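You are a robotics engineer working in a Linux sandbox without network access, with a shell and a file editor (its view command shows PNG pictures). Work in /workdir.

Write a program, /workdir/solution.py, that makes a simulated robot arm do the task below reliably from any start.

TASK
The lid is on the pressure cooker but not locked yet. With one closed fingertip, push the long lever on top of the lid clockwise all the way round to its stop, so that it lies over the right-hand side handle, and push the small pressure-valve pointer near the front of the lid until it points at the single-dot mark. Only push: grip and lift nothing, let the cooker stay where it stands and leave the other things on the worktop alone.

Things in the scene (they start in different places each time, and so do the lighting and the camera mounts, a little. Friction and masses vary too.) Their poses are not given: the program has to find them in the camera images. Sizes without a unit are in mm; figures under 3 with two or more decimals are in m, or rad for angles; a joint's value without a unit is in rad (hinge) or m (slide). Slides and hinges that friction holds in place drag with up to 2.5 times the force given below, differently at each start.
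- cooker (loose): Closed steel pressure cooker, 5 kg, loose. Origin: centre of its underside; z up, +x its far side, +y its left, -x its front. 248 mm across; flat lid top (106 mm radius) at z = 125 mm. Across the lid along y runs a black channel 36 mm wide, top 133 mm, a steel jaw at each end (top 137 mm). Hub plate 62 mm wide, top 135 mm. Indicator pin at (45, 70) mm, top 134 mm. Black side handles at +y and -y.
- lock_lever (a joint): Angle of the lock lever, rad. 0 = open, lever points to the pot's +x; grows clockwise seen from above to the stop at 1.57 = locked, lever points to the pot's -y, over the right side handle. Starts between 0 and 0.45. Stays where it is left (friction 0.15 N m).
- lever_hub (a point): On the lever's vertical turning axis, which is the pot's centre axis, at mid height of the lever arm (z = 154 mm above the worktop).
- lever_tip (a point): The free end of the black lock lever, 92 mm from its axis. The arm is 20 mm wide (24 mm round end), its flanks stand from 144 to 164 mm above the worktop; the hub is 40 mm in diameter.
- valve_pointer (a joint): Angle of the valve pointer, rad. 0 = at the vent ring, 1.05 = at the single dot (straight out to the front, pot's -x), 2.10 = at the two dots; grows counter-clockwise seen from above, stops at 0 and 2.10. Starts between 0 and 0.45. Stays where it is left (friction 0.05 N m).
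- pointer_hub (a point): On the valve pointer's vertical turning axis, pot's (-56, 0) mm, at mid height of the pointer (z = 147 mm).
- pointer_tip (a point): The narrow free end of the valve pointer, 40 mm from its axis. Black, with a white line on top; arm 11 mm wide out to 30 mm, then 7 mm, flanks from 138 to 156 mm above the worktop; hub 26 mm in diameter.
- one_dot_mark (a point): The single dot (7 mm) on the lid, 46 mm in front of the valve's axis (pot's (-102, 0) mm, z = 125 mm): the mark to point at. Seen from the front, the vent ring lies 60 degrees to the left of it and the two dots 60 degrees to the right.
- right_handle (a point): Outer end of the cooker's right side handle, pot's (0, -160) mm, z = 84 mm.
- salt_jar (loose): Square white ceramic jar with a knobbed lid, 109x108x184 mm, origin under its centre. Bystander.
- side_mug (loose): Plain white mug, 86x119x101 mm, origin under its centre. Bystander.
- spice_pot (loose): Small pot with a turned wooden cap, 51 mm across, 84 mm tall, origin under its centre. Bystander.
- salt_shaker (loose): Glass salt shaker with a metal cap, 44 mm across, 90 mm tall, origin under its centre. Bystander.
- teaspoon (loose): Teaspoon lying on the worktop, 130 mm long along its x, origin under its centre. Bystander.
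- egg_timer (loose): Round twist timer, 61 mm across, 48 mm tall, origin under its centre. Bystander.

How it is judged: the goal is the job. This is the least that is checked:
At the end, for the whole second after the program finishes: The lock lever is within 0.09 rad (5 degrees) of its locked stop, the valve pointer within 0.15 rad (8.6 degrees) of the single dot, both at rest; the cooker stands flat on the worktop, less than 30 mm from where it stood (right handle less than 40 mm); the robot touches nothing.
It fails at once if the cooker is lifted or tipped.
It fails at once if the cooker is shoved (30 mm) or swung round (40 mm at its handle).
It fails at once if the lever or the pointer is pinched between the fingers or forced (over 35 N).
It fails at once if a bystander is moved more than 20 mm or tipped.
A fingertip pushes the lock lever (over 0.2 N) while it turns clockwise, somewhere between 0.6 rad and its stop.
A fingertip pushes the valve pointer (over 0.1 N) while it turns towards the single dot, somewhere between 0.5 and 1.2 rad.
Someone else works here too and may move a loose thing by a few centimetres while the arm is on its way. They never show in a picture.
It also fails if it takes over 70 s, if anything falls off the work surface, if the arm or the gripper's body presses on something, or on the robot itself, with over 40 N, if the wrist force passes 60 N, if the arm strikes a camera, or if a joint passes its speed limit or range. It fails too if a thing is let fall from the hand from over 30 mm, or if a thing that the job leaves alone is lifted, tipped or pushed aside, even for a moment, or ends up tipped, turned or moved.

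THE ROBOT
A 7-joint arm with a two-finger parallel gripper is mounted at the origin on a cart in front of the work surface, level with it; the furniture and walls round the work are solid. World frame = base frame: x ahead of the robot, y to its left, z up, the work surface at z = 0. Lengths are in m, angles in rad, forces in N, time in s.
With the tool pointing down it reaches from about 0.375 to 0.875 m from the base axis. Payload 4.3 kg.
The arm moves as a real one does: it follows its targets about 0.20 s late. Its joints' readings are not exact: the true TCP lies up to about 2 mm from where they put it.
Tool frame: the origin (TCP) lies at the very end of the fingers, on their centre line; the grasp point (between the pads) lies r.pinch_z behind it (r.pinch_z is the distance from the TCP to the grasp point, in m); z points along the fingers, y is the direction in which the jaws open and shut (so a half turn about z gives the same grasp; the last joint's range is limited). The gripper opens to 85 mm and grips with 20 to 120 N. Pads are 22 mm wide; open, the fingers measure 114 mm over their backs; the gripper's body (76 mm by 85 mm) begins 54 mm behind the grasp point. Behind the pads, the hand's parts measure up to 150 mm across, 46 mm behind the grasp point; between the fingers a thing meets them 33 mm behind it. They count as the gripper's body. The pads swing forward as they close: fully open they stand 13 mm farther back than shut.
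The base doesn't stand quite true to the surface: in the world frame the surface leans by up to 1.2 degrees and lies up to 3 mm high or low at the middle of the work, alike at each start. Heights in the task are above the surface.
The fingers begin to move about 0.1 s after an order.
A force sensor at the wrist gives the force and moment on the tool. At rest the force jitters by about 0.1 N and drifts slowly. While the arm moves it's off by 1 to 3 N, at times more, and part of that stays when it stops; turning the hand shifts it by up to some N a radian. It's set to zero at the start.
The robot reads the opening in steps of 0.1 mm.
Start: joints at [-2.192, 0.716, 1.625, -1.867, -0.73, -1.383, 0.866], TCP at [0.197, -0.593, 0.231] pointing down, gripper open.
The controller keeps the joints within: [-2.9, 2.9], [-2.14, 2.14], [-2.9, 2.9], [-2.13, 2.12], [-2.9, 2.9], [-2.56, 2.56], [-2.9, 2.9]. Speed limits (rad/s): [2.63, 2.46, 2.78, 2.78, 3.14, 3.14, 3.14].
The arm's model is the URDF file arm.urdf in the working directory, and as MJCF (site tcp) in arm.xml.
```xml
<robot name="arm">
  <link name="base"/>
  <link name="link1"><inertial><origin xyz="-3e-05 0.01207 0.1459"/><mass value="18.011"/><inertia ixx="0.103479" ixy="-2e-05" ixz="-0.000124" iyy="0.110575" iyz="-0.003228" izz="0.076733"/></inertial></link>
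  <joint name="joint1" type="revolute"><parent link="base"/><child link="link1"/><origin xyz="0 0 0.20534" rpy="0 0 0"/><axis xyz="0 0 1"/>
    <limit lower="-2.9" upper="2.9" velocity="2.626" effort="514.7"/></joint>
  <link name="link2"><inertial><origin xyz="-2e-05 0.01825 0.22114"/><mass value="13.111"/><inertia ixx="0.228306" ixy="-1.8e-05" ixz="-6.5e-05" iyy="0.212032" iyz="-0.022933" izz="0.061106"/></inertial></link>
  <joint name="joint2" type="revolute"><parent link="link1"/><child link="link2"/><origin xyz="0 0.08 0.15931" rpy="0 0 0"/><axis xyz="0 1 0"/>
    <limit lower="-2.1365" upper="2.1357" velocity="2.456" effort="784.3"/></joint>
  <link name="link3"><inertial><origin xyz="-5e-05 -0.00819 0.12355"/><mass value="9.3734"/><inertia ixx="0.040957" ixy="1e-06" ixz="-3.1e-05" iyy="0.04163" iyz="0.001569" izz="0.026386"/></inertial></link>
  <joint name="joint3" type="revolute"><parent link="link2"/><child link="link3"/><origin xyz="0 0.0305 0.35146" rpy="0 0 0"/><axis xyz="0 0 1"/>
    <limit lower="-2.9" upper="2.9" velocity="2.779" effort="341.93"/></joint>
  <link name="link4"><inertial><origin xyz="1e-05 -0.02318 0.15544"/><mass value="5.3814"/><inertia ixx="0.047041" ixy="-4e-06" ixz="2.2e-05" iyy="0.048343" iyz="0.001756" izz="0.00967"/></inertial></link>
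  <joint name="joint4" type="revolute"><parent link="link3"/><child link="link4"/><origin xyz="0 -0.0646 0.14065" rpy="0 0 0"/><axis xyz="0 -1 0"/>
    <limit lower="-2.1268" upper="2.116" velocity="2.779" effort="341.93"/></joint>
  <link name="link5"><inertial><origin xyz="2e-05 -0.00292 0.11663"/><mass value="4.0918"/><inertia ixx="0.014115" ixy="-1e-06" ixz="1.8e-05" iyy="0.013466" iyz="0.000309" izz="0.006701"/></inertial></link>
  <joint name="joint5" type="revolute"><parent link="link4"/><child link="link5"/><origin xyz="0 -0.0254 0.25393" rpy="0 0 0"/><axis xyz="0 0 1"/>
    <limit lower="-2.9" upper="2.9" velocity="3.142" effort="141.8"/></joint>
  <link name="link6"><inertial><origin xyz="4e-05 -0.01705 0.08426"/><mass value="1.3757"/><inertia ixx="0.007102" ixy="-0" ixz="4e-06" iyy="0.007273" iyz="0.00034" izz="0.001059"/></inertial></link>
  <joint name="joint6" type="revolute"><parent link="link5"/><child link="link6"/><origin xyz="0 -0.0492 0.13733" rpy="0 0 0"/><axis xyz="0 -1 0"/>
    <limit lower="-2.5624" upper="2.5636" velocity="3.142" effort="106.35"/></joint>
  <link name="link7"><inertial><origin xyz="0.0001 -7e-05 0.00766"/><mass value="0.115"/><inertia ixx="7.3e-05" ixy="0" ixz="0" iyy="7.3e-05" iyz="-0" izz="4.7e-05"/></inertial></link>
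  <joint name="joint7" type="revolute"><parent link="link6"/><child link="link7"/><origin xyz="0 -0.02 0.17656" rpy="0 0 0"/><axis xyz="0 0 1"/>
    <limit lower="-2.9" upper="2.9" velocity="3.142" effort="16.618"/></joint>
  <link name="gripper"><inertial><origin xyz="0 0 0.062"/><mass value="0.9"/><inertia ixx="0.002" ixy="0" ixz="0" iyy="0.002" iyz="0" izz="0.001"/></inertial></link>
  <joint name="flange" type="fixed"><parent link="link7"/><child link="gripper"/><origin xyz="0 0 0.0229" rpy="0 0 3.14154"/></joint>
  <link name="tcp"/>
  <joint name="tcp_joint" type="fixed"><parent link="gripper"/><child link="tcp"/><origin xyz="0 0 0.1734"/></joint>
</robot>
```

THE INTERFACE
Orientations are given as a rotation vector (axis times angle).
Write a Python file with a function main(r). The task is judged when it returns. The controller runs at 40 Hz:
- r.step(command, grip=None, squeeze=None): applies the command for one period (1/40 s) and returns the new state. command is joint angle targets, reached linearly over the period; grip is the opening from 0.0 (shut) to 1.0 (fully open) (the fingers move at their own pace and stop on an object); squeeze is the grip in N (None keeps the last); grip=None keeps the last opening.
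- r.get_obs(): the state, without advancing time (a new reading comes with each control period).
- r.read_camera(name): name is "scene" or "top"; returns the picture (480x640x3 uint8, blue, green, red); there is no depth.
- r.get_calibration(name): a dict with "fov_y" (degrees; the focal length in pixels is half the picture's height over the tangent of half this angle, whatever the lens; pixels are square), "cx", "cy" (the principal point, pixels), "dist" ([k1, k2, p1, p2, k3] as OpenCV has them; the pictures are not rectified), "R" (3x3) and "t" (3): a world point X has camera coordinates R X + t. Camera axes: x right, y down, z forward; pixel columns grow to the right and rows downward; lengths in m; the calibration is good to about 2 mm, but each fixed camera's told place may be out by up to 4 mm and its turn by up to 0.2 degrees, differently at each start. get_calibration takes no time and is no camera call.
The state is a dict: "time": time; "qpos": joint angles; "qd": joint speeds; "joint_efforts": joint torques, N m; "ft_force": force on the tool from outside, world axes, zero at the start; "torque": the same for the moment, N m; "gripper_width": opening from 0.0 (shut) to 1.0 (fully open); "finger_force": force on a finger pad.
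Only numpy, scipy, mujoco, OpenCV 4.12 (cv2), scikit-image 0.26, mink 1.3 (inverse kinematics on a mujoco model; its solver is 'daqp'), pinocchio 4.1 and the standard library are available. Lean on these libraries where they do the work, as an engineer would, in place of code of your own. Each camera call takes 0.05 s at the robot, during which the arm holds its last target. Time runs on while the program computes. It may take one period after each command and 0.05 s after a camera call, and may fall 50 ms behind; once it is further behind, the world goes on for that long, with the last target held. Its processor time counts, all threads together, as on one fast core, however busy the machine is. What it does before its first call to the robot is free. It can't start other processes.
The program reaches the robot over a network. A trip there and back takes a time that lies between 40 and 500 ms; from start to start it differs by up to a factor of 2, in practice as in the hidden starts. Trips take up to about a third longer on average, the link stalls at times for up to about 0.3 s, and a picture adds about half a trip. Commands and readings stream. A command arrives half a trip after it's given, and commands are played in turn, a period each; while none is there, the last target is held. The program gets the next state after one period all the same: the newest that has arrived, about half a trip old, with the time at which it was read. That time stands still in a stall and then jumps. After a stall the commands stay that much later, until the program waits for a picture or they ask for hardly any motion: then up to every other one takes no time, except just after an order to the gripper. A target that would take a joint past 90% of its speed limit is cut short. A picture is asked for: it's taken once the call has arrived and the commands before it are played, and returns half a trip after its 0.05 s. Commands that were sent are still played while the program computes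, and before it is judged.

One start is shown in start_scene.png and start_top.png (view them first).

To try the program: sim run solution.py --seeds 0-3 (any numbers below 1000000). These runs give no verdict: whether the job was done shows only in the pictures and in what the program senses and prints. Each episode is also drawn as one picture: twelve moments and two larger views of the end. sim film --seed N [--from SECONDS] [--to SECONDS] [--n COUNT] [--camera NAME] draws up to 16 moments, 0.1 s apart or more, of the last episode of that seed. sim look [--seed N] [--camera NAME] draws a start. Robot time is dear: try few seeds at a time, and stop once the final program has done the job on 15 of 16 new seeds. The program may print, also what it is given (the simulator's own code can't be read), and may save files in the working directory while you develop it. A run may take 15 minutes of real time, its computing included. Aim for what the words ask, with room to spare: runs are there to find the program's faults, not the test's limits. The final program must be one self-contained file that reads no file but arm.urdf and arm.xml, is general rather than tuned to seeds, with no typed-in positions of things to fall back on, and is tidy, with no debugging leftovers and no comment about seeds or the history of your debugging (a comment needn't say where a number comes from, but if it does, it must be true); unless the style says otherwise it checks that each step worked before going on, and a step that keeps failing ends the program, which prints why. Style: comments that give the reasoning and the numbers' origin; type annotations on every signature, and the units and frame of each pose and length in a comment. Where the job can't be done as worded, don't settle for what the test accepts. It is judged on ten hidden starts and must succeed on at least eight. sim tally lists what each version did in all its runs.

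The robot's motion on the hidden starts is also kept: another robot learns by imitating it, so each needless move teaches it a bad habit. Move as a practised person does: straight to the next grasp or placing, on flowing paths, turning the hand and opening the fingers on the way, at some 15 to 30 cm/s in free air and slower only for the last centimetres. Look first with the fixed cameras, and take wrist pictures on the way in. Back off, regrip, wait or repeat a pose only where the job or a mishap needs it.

View /workdir/start_scene.png

View /workdir/start_top.png

```bash
cd /workdir; ls -la; cat arm.xml; sim --help; nproc
```

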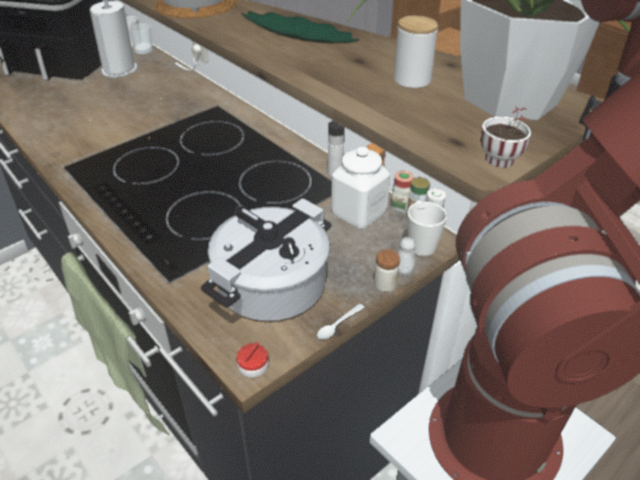

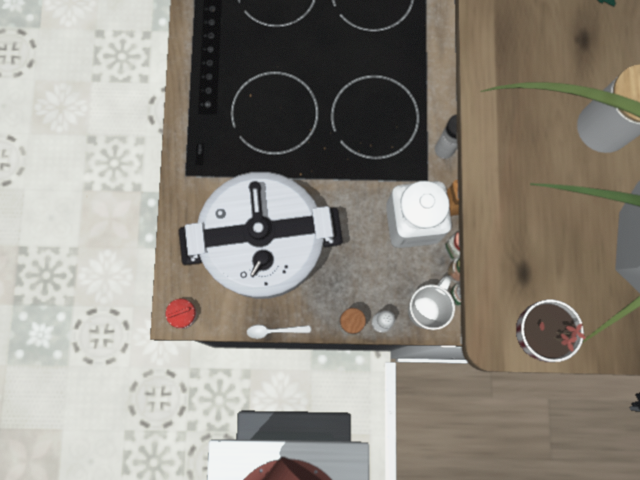

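```text
total 876
drwxr-xr-x  3 agent agent   4096 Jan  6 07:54 .
drwxr-xr-x 23 root  root    4096 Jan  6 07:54 ..
-rw-r--r--  1 agent agent   3497 Jan  1  1970 arm.urdf
-rw-r--r--  1 agent agent   2430 Jan  1  1970 arm.xml
drwxr-xr-x  2 agent agent   4096 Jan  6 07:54 pics
-rw-r--r--  1 agent agent 504048 Jan  1  1970 start_scene.png
-rw-r--r--  1 agent agent 364594 Jan  1  1970 start_top.png
<mujoco model="arm">
  <compiler angle="radian" eulerseq="XYZ"/>
  <worldbody>
    <body name="link1" pos="0 0 0.20534" euler="0 0 0">
      <joint name="joint1" axis="0 0 1" range="-2.9 2.9" armature="33.3"/>
      <inertial pos="-3e-05 0.01207 0.1459" mass="18.011" fullinertia="0.103479 0.110575 0.076733 -2e-05 -0.000124 -0.003228"/>
      <body name="link2" pos="0 0.08 0.15931" euler="0 0 0">
        <joint name="joint2" axis="0 1 0" range="-2.1365 2.1357" armature="64.1"/>
        <inertial pos="-2e-05 0.01825 0.22114" mass="13.111" fullinertia="0.228306 0.212032 0.061106 -1.8e-05 -6.5e-05 -0.022933"/>
        <body name="link3" pos="0 0.0305 0.35146" euler="0 0 0">
          <joint name="joint3" axis="0 0 1" range="-2.9 2.9" armature="18.8"/>
          <inertial pos="-5e-05 -0.00819 0.12355" mass="9.3734" fullinertia="0.040957 0.04163 0.026386 1e-06 -3.1e-05 0.001569"/>
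          <body name="link4" pos="0 -0.0646 0.14065" euler="0 0 0">
            <joint name="joint4" axis="0 -1 0" range="-2.1268 2.116" armature="18.7"/>
            <inertial pos="1e-05 -0.02318 0.15544" mass="5.3814" fullinertia="0.047041 0.048343 0.00967 -4e-06 2.2e-05 0.001756"/>
            <body name="link5" pos="0 -0.0254 0.25393" euler="0 0 0">
              <joint name="joint5" axis="0 0 1" range="-2.9 2.9" armature="3.79"/>
              <inertial pos="2e-05 -0.00292 0.11663" mass="4.0918" fullinertia="0.014115 0.013466 0.006701 -1e-06 1.8e-05 0.000309"/>
              <body name="link6" pos="0 -0.0492 0.13733" euler="0 0 0">
                <joint name="joint6" axis="0 -1 0" range="-2.5624 2.5636" armature="2.15"/>
                <inertial pos="4e-05 -0.01705 0.08426" mass="1.3757" fullinertia="0.007102 0.007273 0.001059 -0 4e-06 0.00034"/>
                <body name="link7" pos="0 -0.02 0.17656" euler="0 0 0">
                  <joint name="joint7" axis="0 0 1" range="-2.9 2.9" armature="0.109"/>
                  <inertial pos="0.0001 -7e-05 0.00766" mass="0.115" fullinertia="7.3e-05 7.3e-05 4.7e-05 0 0 -0"/>
                  <body name="gripper" pos="0 0 0.0229" euler="0 0 3.14154">
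                    <inertial pos="0 0 0.062" mass="0.9" diaginertia="0.002 0.002 0.001"/>
                    <site name="tcp" pos="0 0 0.1734"/>
                  </body>
                </body>
              </body>
            </body>
          </body>
        </body>
      </body>
    </body>
  </worldbody>
</mujoco>usage: sim [-h] {run,look,film,tally} ...

positional arguments:
  {run,look,film,tally}

options:
  -h, --help            show this help message and exit
4
```

```bash
cd /workdir; sim run --help; sim look --help; sim film --help; mkdir -p dev; cat > dev/grab.py <<'E'
import numpy as np, cv2, pickle, time
def main(r):
    o=r.get_obs(); print(o); print([a for a in dir(r) if not a.startswith('_')], r.pinch_z)
    d={}
    for n in ('top','scene'):
        d[n]=r.read_camera(n); d[n+'_cal']=r.get_calibration(n); print(n,d[n+'_cal'], r.get_obs()['time'])
    pickle.dump(d,open('/workdir/dev/g_%d.pkl'%int(d['top'].sum()%1000000),'wb'))
E
sim run dev/grab.py --seeds 0-3; ls dev pics
```

```text
usage: sim run [-h] [--seeds SEEDS] [--film] program

positional arguments:
  program

options:
  -h, --help     show this help message and exit
  --seeds SEEDS
  --film
usage: sim look [-h] [--seed SEED] [--camera CAMERA]

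options:
  -h, --help       show this help message and exit
  --seed SEED
  --camera CAMERA
usage: sim film [-h] [--seed SEED] [--from START] [--to STOP] [--n N]
                [--camera CAMERA]

options:
  -h, --help       show this help message and exit
  --seed SEED
  --from START
  --to STOP
  --n N
  --camera CAMERA
seed 0: ran (1.53 s)
  peaks (forces smoothed over 0.04 s; joint_speed as a share of its limit): {'wrist_N': 0.03, 'joint_speed': 0.0}
  printed:
    {'time': 0.0, 'qpos': array([-2.1923876 ,  0.71621187,  1.62432882, -1.86707798, -0.72986158,
           -1.38331133,  0.86591069]), 'qd': array([-0.00132725, -0.00055755, -0.00128405, -0.00020683,  0.00056934,
            0.00253359,  0.00023953]), 'joint_efforts': array([-1.88223652e+00, -8.72343937e+01,  2.60434127e+01,  2.90842520e+01,
           -1.66092313e+00, -7.27978684e-02,  7.94918020e-03]), 'ft_force': array([0., 0., 0.]), 'torque': array([-0.00146942, -0.00095048, -0.00221025]), 'finger_force': 0.0, 'gripper_width': 0.9996955503512881}
    ['MotionError', 'get_calibration', 'get_obs', 'pinch_z', 'read_camera', 'step'] 0.0187
    top {'fov_y': 38.52415782287659, 'cx': 311.7410590044248, 'cy': 249.23843992465558, 'dist': array([0.03267707, 0.        , 0.        , 0.        , 0.        ]), 'R': array([[ 0.0038781 , -0.9999011 ,  0.01351825],
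           [-0.98091404, -0.0064318 , -0.19433548],
           [ 0.1944032 , -0.01250658, -0.98084197]]), 't': array([-0.00702335,  0.53947872,  1.32378522])} 0.1
    scene {'fov_y': 43.585248149968045, 'cx': 313.4659299936253, 'cy': 229.8028185648629, 'dist': array([-0.11377877,  0.        ,  0.        ,  0.        ,  0.        ]), 'R': array([[-0.66406819, -0.74727726, -0.02429283],
           [-0.46434675,  0.43767183, -0.7699516 ],
           [ 0.58599961, -0.50002007, -0.6376397 ]]), 't': array([0.30660245, 0.32977395, 0.99612794])} 0.2083
seed 1: ran (1.54 s)
  peaks (forces smoothed over 0.04 s; joint_speed as a share of its limit): {'wrist_N': 0.03, 'joint_speed': 0.0}
  printed:
    {'time': 0.0, 'qpos': array([-2.19238051,  0.71621837,  1.62431893, -1.86708504, -0.72985958,
           -1.38329257,  0.86589667]), 'qd': array([-1.12010566e-03, -3.14780420e-05,  1.41856656e-03,  1.01863129e-03,
            7.47155005e-04,  1.45834083e-03,  6.45368407e-04]), 'joint_efforts': array([-1.88109670e+00, -8.72259124e+01,  2.60474900e+01,  2.90943481e+01,
           -1.65336806e+00, -6.95404368e-02,  7.81638511e-03]), 'ft_force': array([0., 0., 0.]), 'torque': array([ 0.00218109, -0.00499024,  0.00147641]), 'finger_force': 0.0, 'gripper_width': 0.9996955503512881}
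    ['MotionError', 'get_calibration', 'get_obs', 'pinch_z', 'read_camera', 'step'] 0.0187
    top {'fov_y': 38.52415782287659, 'cx': 311.7410590044248, 'cy': 249.23843992465558, 'dist': array([0.03267707, 0.        , 0.        , 0.        , 0.        ]), 'R': array([[-0.01935217, -0.99968906,  0.0157253 ],
           [-0.98523987,  0.01639215, -0.17039279],
           [ 0.17008204, -0.01879066, -0.98525074]]), 't': array([-0.01519348,  0.50874535,  1.33336933])} 0.0917
    scene {'fov_y': 43.585248149968045, 'cx': 313.4659299936253, 'cy': 229.8028185648629, 'dist': array([-0.11377877,  0.        ,  0.        ,  0.        ,  0.        ]), 'R': array([[-0.63146814, -0.77537396, -0.00657374],
           [-0.49009135,  0.40567371, -0.77151753],
           [ 0.6008814 , -0.48396701, -0.6361741 ]]), 't': array([0.3379802 , 0.34779504, 0.99128638])} 0.2167
seed 2: ran (1.52 s)
  peaks (forces smoothed over 0.04 s; joint_speed as a share of its limit): {'wrist_N': 0.03, 'joint_speed': 0.0}
  printed:
    {'time': 0.0, 'qpos': array([-2.19237096,  0.71621861,  1.62432349, -1.86707864, -0.72986729,
           -1.38328688,  0.8659014 ]), 'qd': array([ 0.00097234,  0.00053371,  0.00073804, -0.00123954,  0.00057229,
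            0.00073555,  0.00020749]), 'joint_efforts': array([-1.88238953e+00, -8.72336973e+01,  2.60348140e+01,  2.90841595e+01,
           -1.65859958e+00, -7.22222514e-02, -1.22473791e-03]), 'ft_force': array([0., 0., 0.]), 'torque': array([ 0.0005493 ,  0.00286574, -0.00156079]), 'finger_force': 0.0, 'gripper_width': 0.9996955503512881}
    ['MotionError', 'get_calibration', 'get_obs', 'pinch_z', 'read_camera', 'step'] 0.0187
    top {'fov_y': 38.52415782287659, 'cx': 311.7410590044248, 'cy': 249.23843992465558, 'dist': array([0.03267707, 0.        , 0.        , 0.        , 0.        ]), 'R': array([[-0.02869674, -0.99958317,  0.0031588 ],
           [-0.98156962,  0.02758201, -0.18910395],
           [ 0.188938  , -0.00852725, -0.98195199]]), 't': array([-0.00184556,  0.52345304,  1.35247765])} 0.0917
    scene {'fov_y': 43.585248149968045, 'cx': 313.4659299936253, 'cy': 229.8028185648629, 'dist': array([-0.11377877,  0.        ,  0.        ,  0.        ,  0.        ]), 'R': array([[-0.63874359, -0.76941869, -0.00122502],
           [-0.49129363,  0.4090785 , -0.76895081],
           [ 0.59214625, -0.49056056, -0.63930677]]), 't': array([0.30051976, 0.34618605, 1.00184268])} 0.2083
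seed 3: ran (1.53 s)
  peaks (forces smoothed over 0.04 s; joint_speed as a share of its limit): {'wrist_N': 0.03, 'joint_speed': 0.0}
  printed:
    {'time': 0.0, 'qpos': array([-2.19237784,  0.71621733,  1.62431641, -1.86707945, -0.72985003,
           -1.3832963 ,  0.86590363]), 'qd': array([ 2.32922523e-04,  8.13284534e-04, -3.90427327e-04, -9.09724695e-04,
           -1.14007331e-04, -4.78813691e-04,  2.27590257e-05]), 'joint_efforts': array([-1.87377875e+00, -8.72300754e+01,  2.60392420e+01,  2.90764139e+01,
           -1.65882008e+00, -6.72994645e-02,  9.58647857e-03]), 'ft_force': array([0., 0., 0.]), 'torque': array([-0.00145161, -0.002018  , -0.00308588]), 'finger_force': 0.0, 'gripper_width': 0.9996955503512881}
    ['MotionError', 'get_calibration', 'get_obs', 'pinch_z', 'read_camera', 'step'] 0.0187
    top {'fov_y': 38.52415782287659, 'cx': 311.7410590044248, 'cy': 249.23843992465558, 'dist': array([0.03267707, 0.        , 0.        , 0.        , 0.        ]), 'R': array([[-0.01242219, -0.99991085,  0.00489781],
           [-0.98409382,  0.0113573 , -0.17728613],
           [ 0.17721469, -0.00702218, -0.98414716]]), 't': array([-0.00891667,  0.52170634,  1.35156669])} 0.1
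    scene {'fov_y': 43.585248149968045, 'cx': 313.4659299936253, 'cy': 229.8028185648629, 'dist': array([-0.11377877,  0.        ,  0.        ,  0.        ,  0.        ]), 'R': array([[-0.62157139, -0.7831943 ,  0.01599068],
           [-0.50772157,  0.38723333, -0.76959025],
           [ 0.59654658, -0.4864741 , -0.63833779]]), 't': array([0.31112804, 0.35897423, 1.00247008])} 0.2083
4 run
dev:
g_212590.pkl
g_390129.pkl
g_53.pkl
g_634060.pkl
grab.py

pics:
```

```bash
cd /workdir; cat > dev/show.py <<'E'
import pickle,glob,cv2,numpy as np
fs=sorted(glob.glob('dev/g_*.pkl'))
rows=[];rows2=[]
for f in fs:
    d=pickle.load(open(f,'rb'))
    rows.append(np.hstack([d['top'],d['scene']]))
    for n in('top','scene'):
        c=d[n+'_cal'];print(n,-c['R'].T@c['t'])
    rows2.append(np.hstack([cv2.resize(d['top'][130:350,150:390],None,fx=3,fy=3,interpolation=cv2.INTER_CUBIC),cv2.resize(d['scene'][150:370,150:390],None,fx=3,fy=3,interpolation=cv2.INTER_CUBIC)]))
cv2.imwrite('dev/a.png',np.vstack(rows));cv2.imwrite('dev/b.png',np.vstack(rows2[:2]));cv2.imwrite('dev/c.png',np.vstack(rows2[2:]))
E
python dev/show.py || python3 dev/show.py
```

View /workdir/dev/a.png

View /workdir/dev/b.png

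```text
top [0.27186141 0.0130032  1.4033589 ]
scene [-0.22699619  0.58286824  0.89652894]
top [0.27416    0.00152671 1.40062857]
scene [-0.21177047  0.60071965  0.90118248]
top [ 0.27377974 -0.0053501   1.4226755 ]
scene [-0.22237285  0.59234265  0.91120246]
top [ 0.25821822 -0.00474976  1.427061  ]
scene [-0.23120332  0.58107276  0.907053  ]
```

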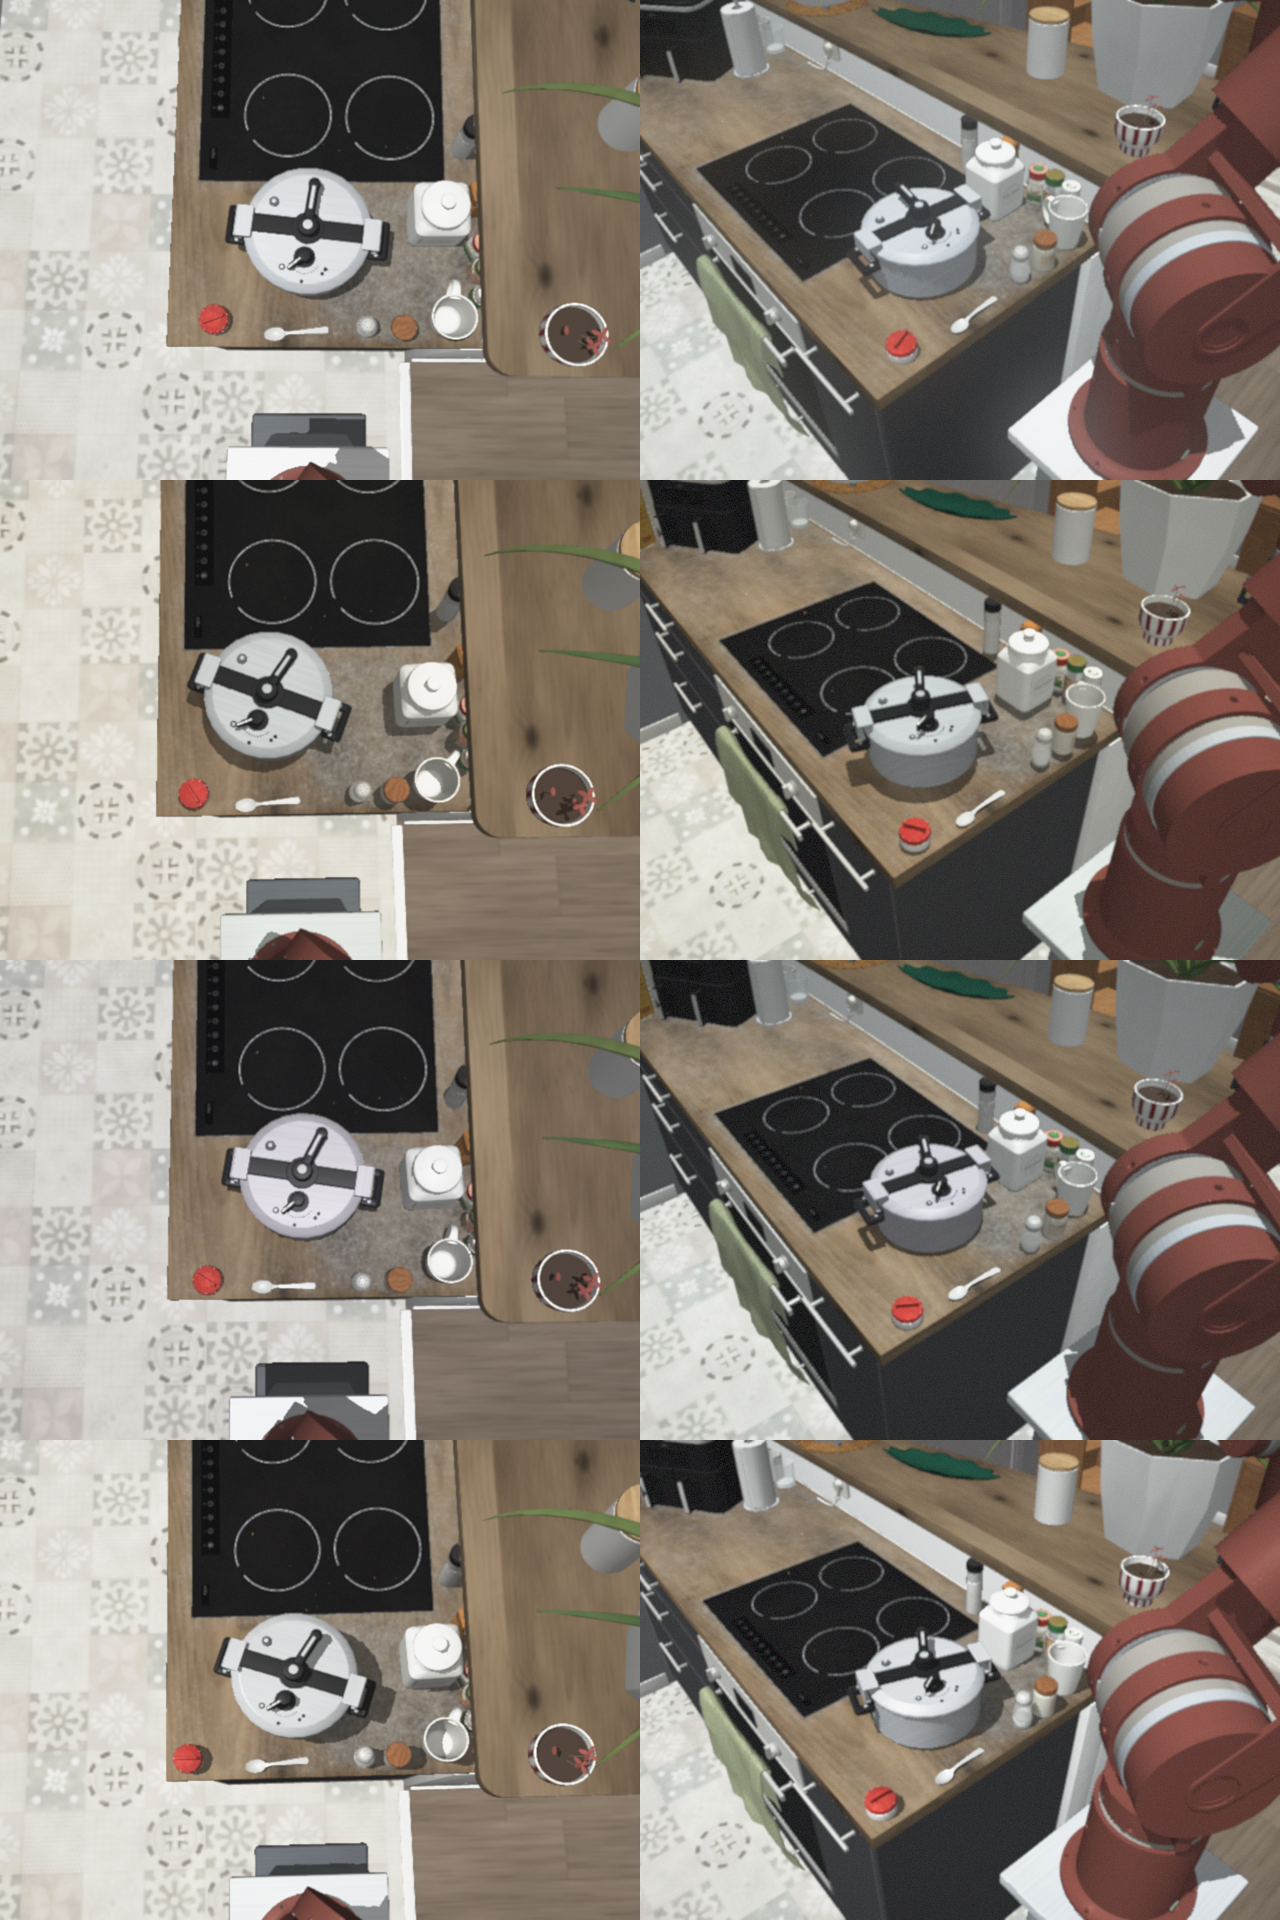

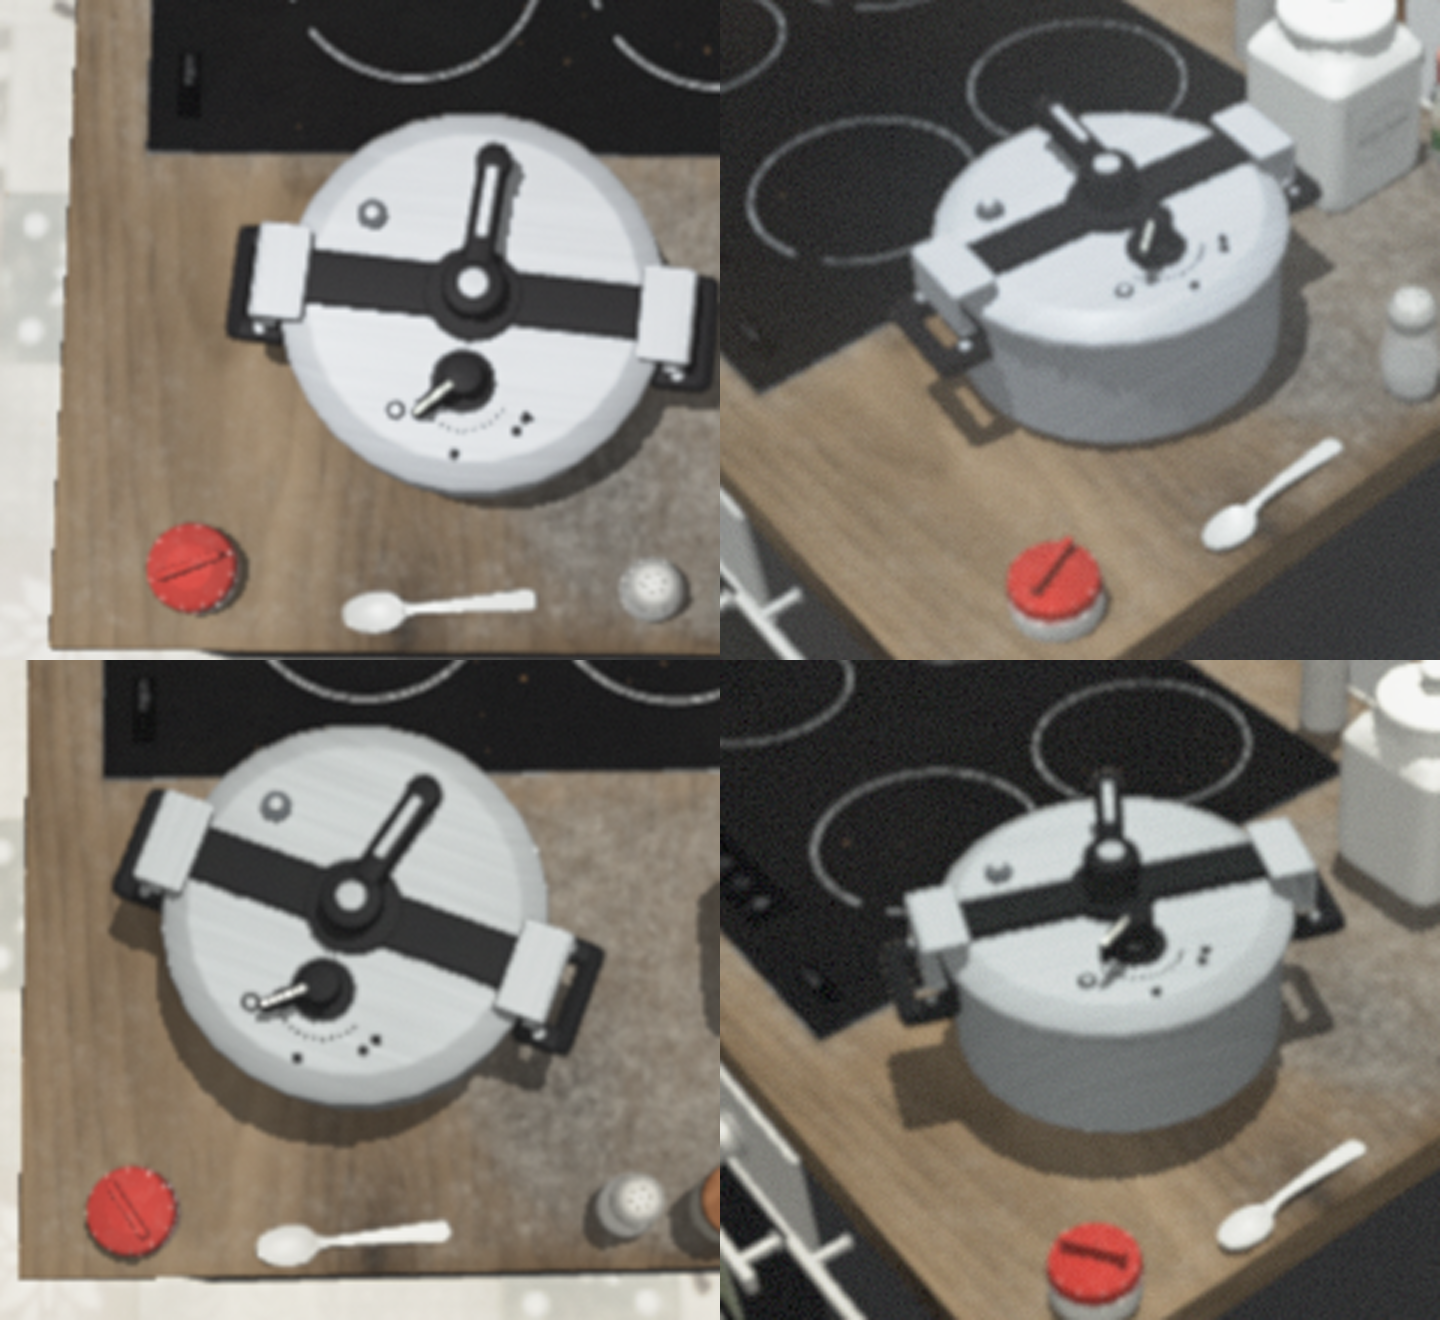

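```bash
cd /workdir; cat > dev/tri.py <<'E'
import pickle,glob,cv2,numpy as np, mujoco
fs=sorted(glob.glob('dev/g_*.pkl'))
D=[pickle.load(open(f,'rb')) for f in fs]
def K(c):
    f=240/np.tan(np.radians(c['fov_y'])/2);return np.array([[f,0,c['cx']],[0,f,c['cy']],[0,0,1]])
def ray(c,uv):
    p=cv2.undistortPoints(np.array([[uv]],float),K(c),c['dist'])[0,0]
    d=c['R'].T@np.r_[p,1];return -c['R'].T@c['t'],d/np.linalg.norm(d)
def tri(rs):
    A=sum(np.eye(3)-np.outer(d,d) for o,d in rs);b=sum((np.eye(3)-np.outer(d,d))@o for o,d in rs)
    X=np.linalg.solve(A,b);return X.round(3),[round(np.linalg.norm(np.cross(X-o,d)),4) for o,d in rs]
d=D[0]
for n,a,b in [('hub',(307.5,224),(518.5-640+640-0,0))][:0]:pass
for n,a,b in [('hub',(307.3,224),(278.6,204.3)),('striped',(574,334),(500,116)),('stripedplant',(600,340),(515,97)),('shelfcorner',(490,370),(478,188)),('jar',(446,201),(360,144)),('canister',(655,100),(408,16)),('pepper',(470,125),(329,119))]:
    print(n,tri([ray(d['top_cal'],a),ray(d['scene_cal'],b)]))
print('leaf1',tri([ray(D[i]['top_cal'],p) for i,p in enumerate([(503,92),(485,75),(490,83),(483,78)])]))
print('leaf2',tri([ray(D[i]['top_cal'],p) for i,p in enumerate([(556,188),(539,171),(543,178),(536,171)])]))
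m=mujoco.MjModel.from_xml_path('arm.xml');da=mujoco.MjData(m);da.qpos[:]=[-2.192, 0.716, 1.625, -1.867, -0.73, -1.383, 0.866];mujoco.mj_kinematics(m,da);print(da.xpos.round(3),da.site_xmat.reshape(3,3).round(3))
# rectified lid
out=[]
for d in D:
    c=d['top_cal'];g=cv2.cvtColor(d['top'],cv2.COLOR_BGR2GRAY)
    out.append(g)
cv2.imwrite('dev/b.png',np.hstack([cv2.resize(D[0]['top'][160:300,220:395],None,fx=8,fy=8,interpolation=cv2.INTER_CUBIC)]))
E
python dev/tri.py; sim look --seed 0 --camera nonsense; ls pics
```

View /workdir/dev/b.png

```text
hub (array([0.564, 0.003, 0.158]), [np.float64(0.0032), np.float64(0.0032)])
striped (array([ 0.353, -0.431,  0.28 ]), [np.float64(0.004), np.float64(0.004)])
stripedplant (array([ 0.341, -0.455,  0.321]), [np.float64(0.0044), np.float64(0.0044)])
shelfcorner (array([ 0.301, -0.316,  0.178]), [np.float64(0.0014), np.float64(0.0014)])
jar (array([ 0.6  , -0.257,  0.175]), [np.float64(0.0101), np.float64(0.0101)])
canister (array([ 0.722, -0.552,  0.367]), [np.float64(0.0036), np.float64(0.0036)])
pepper (array([ 0.759, -0.311,  0.155]), [np.float64(0.0076), np.float64(0.0076)])
leaf1 (array([ 0.65 , -0.248,  0.56 ]), [np.float64(0.0008), np.float64(0.0056), np.float64(0.0032), np.float64(0.003)])
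leaf2 (array([ 0.514, -0.302,  0.578]), [np.float64(0.0015), np.float64(0.0051), np.float64(0.0037), np.float64(0.0018)])
[[ 0.     0.     0.   ]
 [ 0.     0.     0.205]
 [ 0.065 -0.047  0.365]
 [-0.044 -0.252  0.63 ]
 [-0.124 -0.369  0.694]
 [ 0.098 -0.478  0.63 ]
 [ 0.204 -0.575  0.604]
 [ 0.197 -0.593  0.427]
 [ 0.197 -0.593  0.405]] [[ 0.315 -0.949  0.001]
 [-0.949 -0.315  0.   ]
 [ 0.    -0.001 -1.   ]]
refused: cameras: scene, top
```

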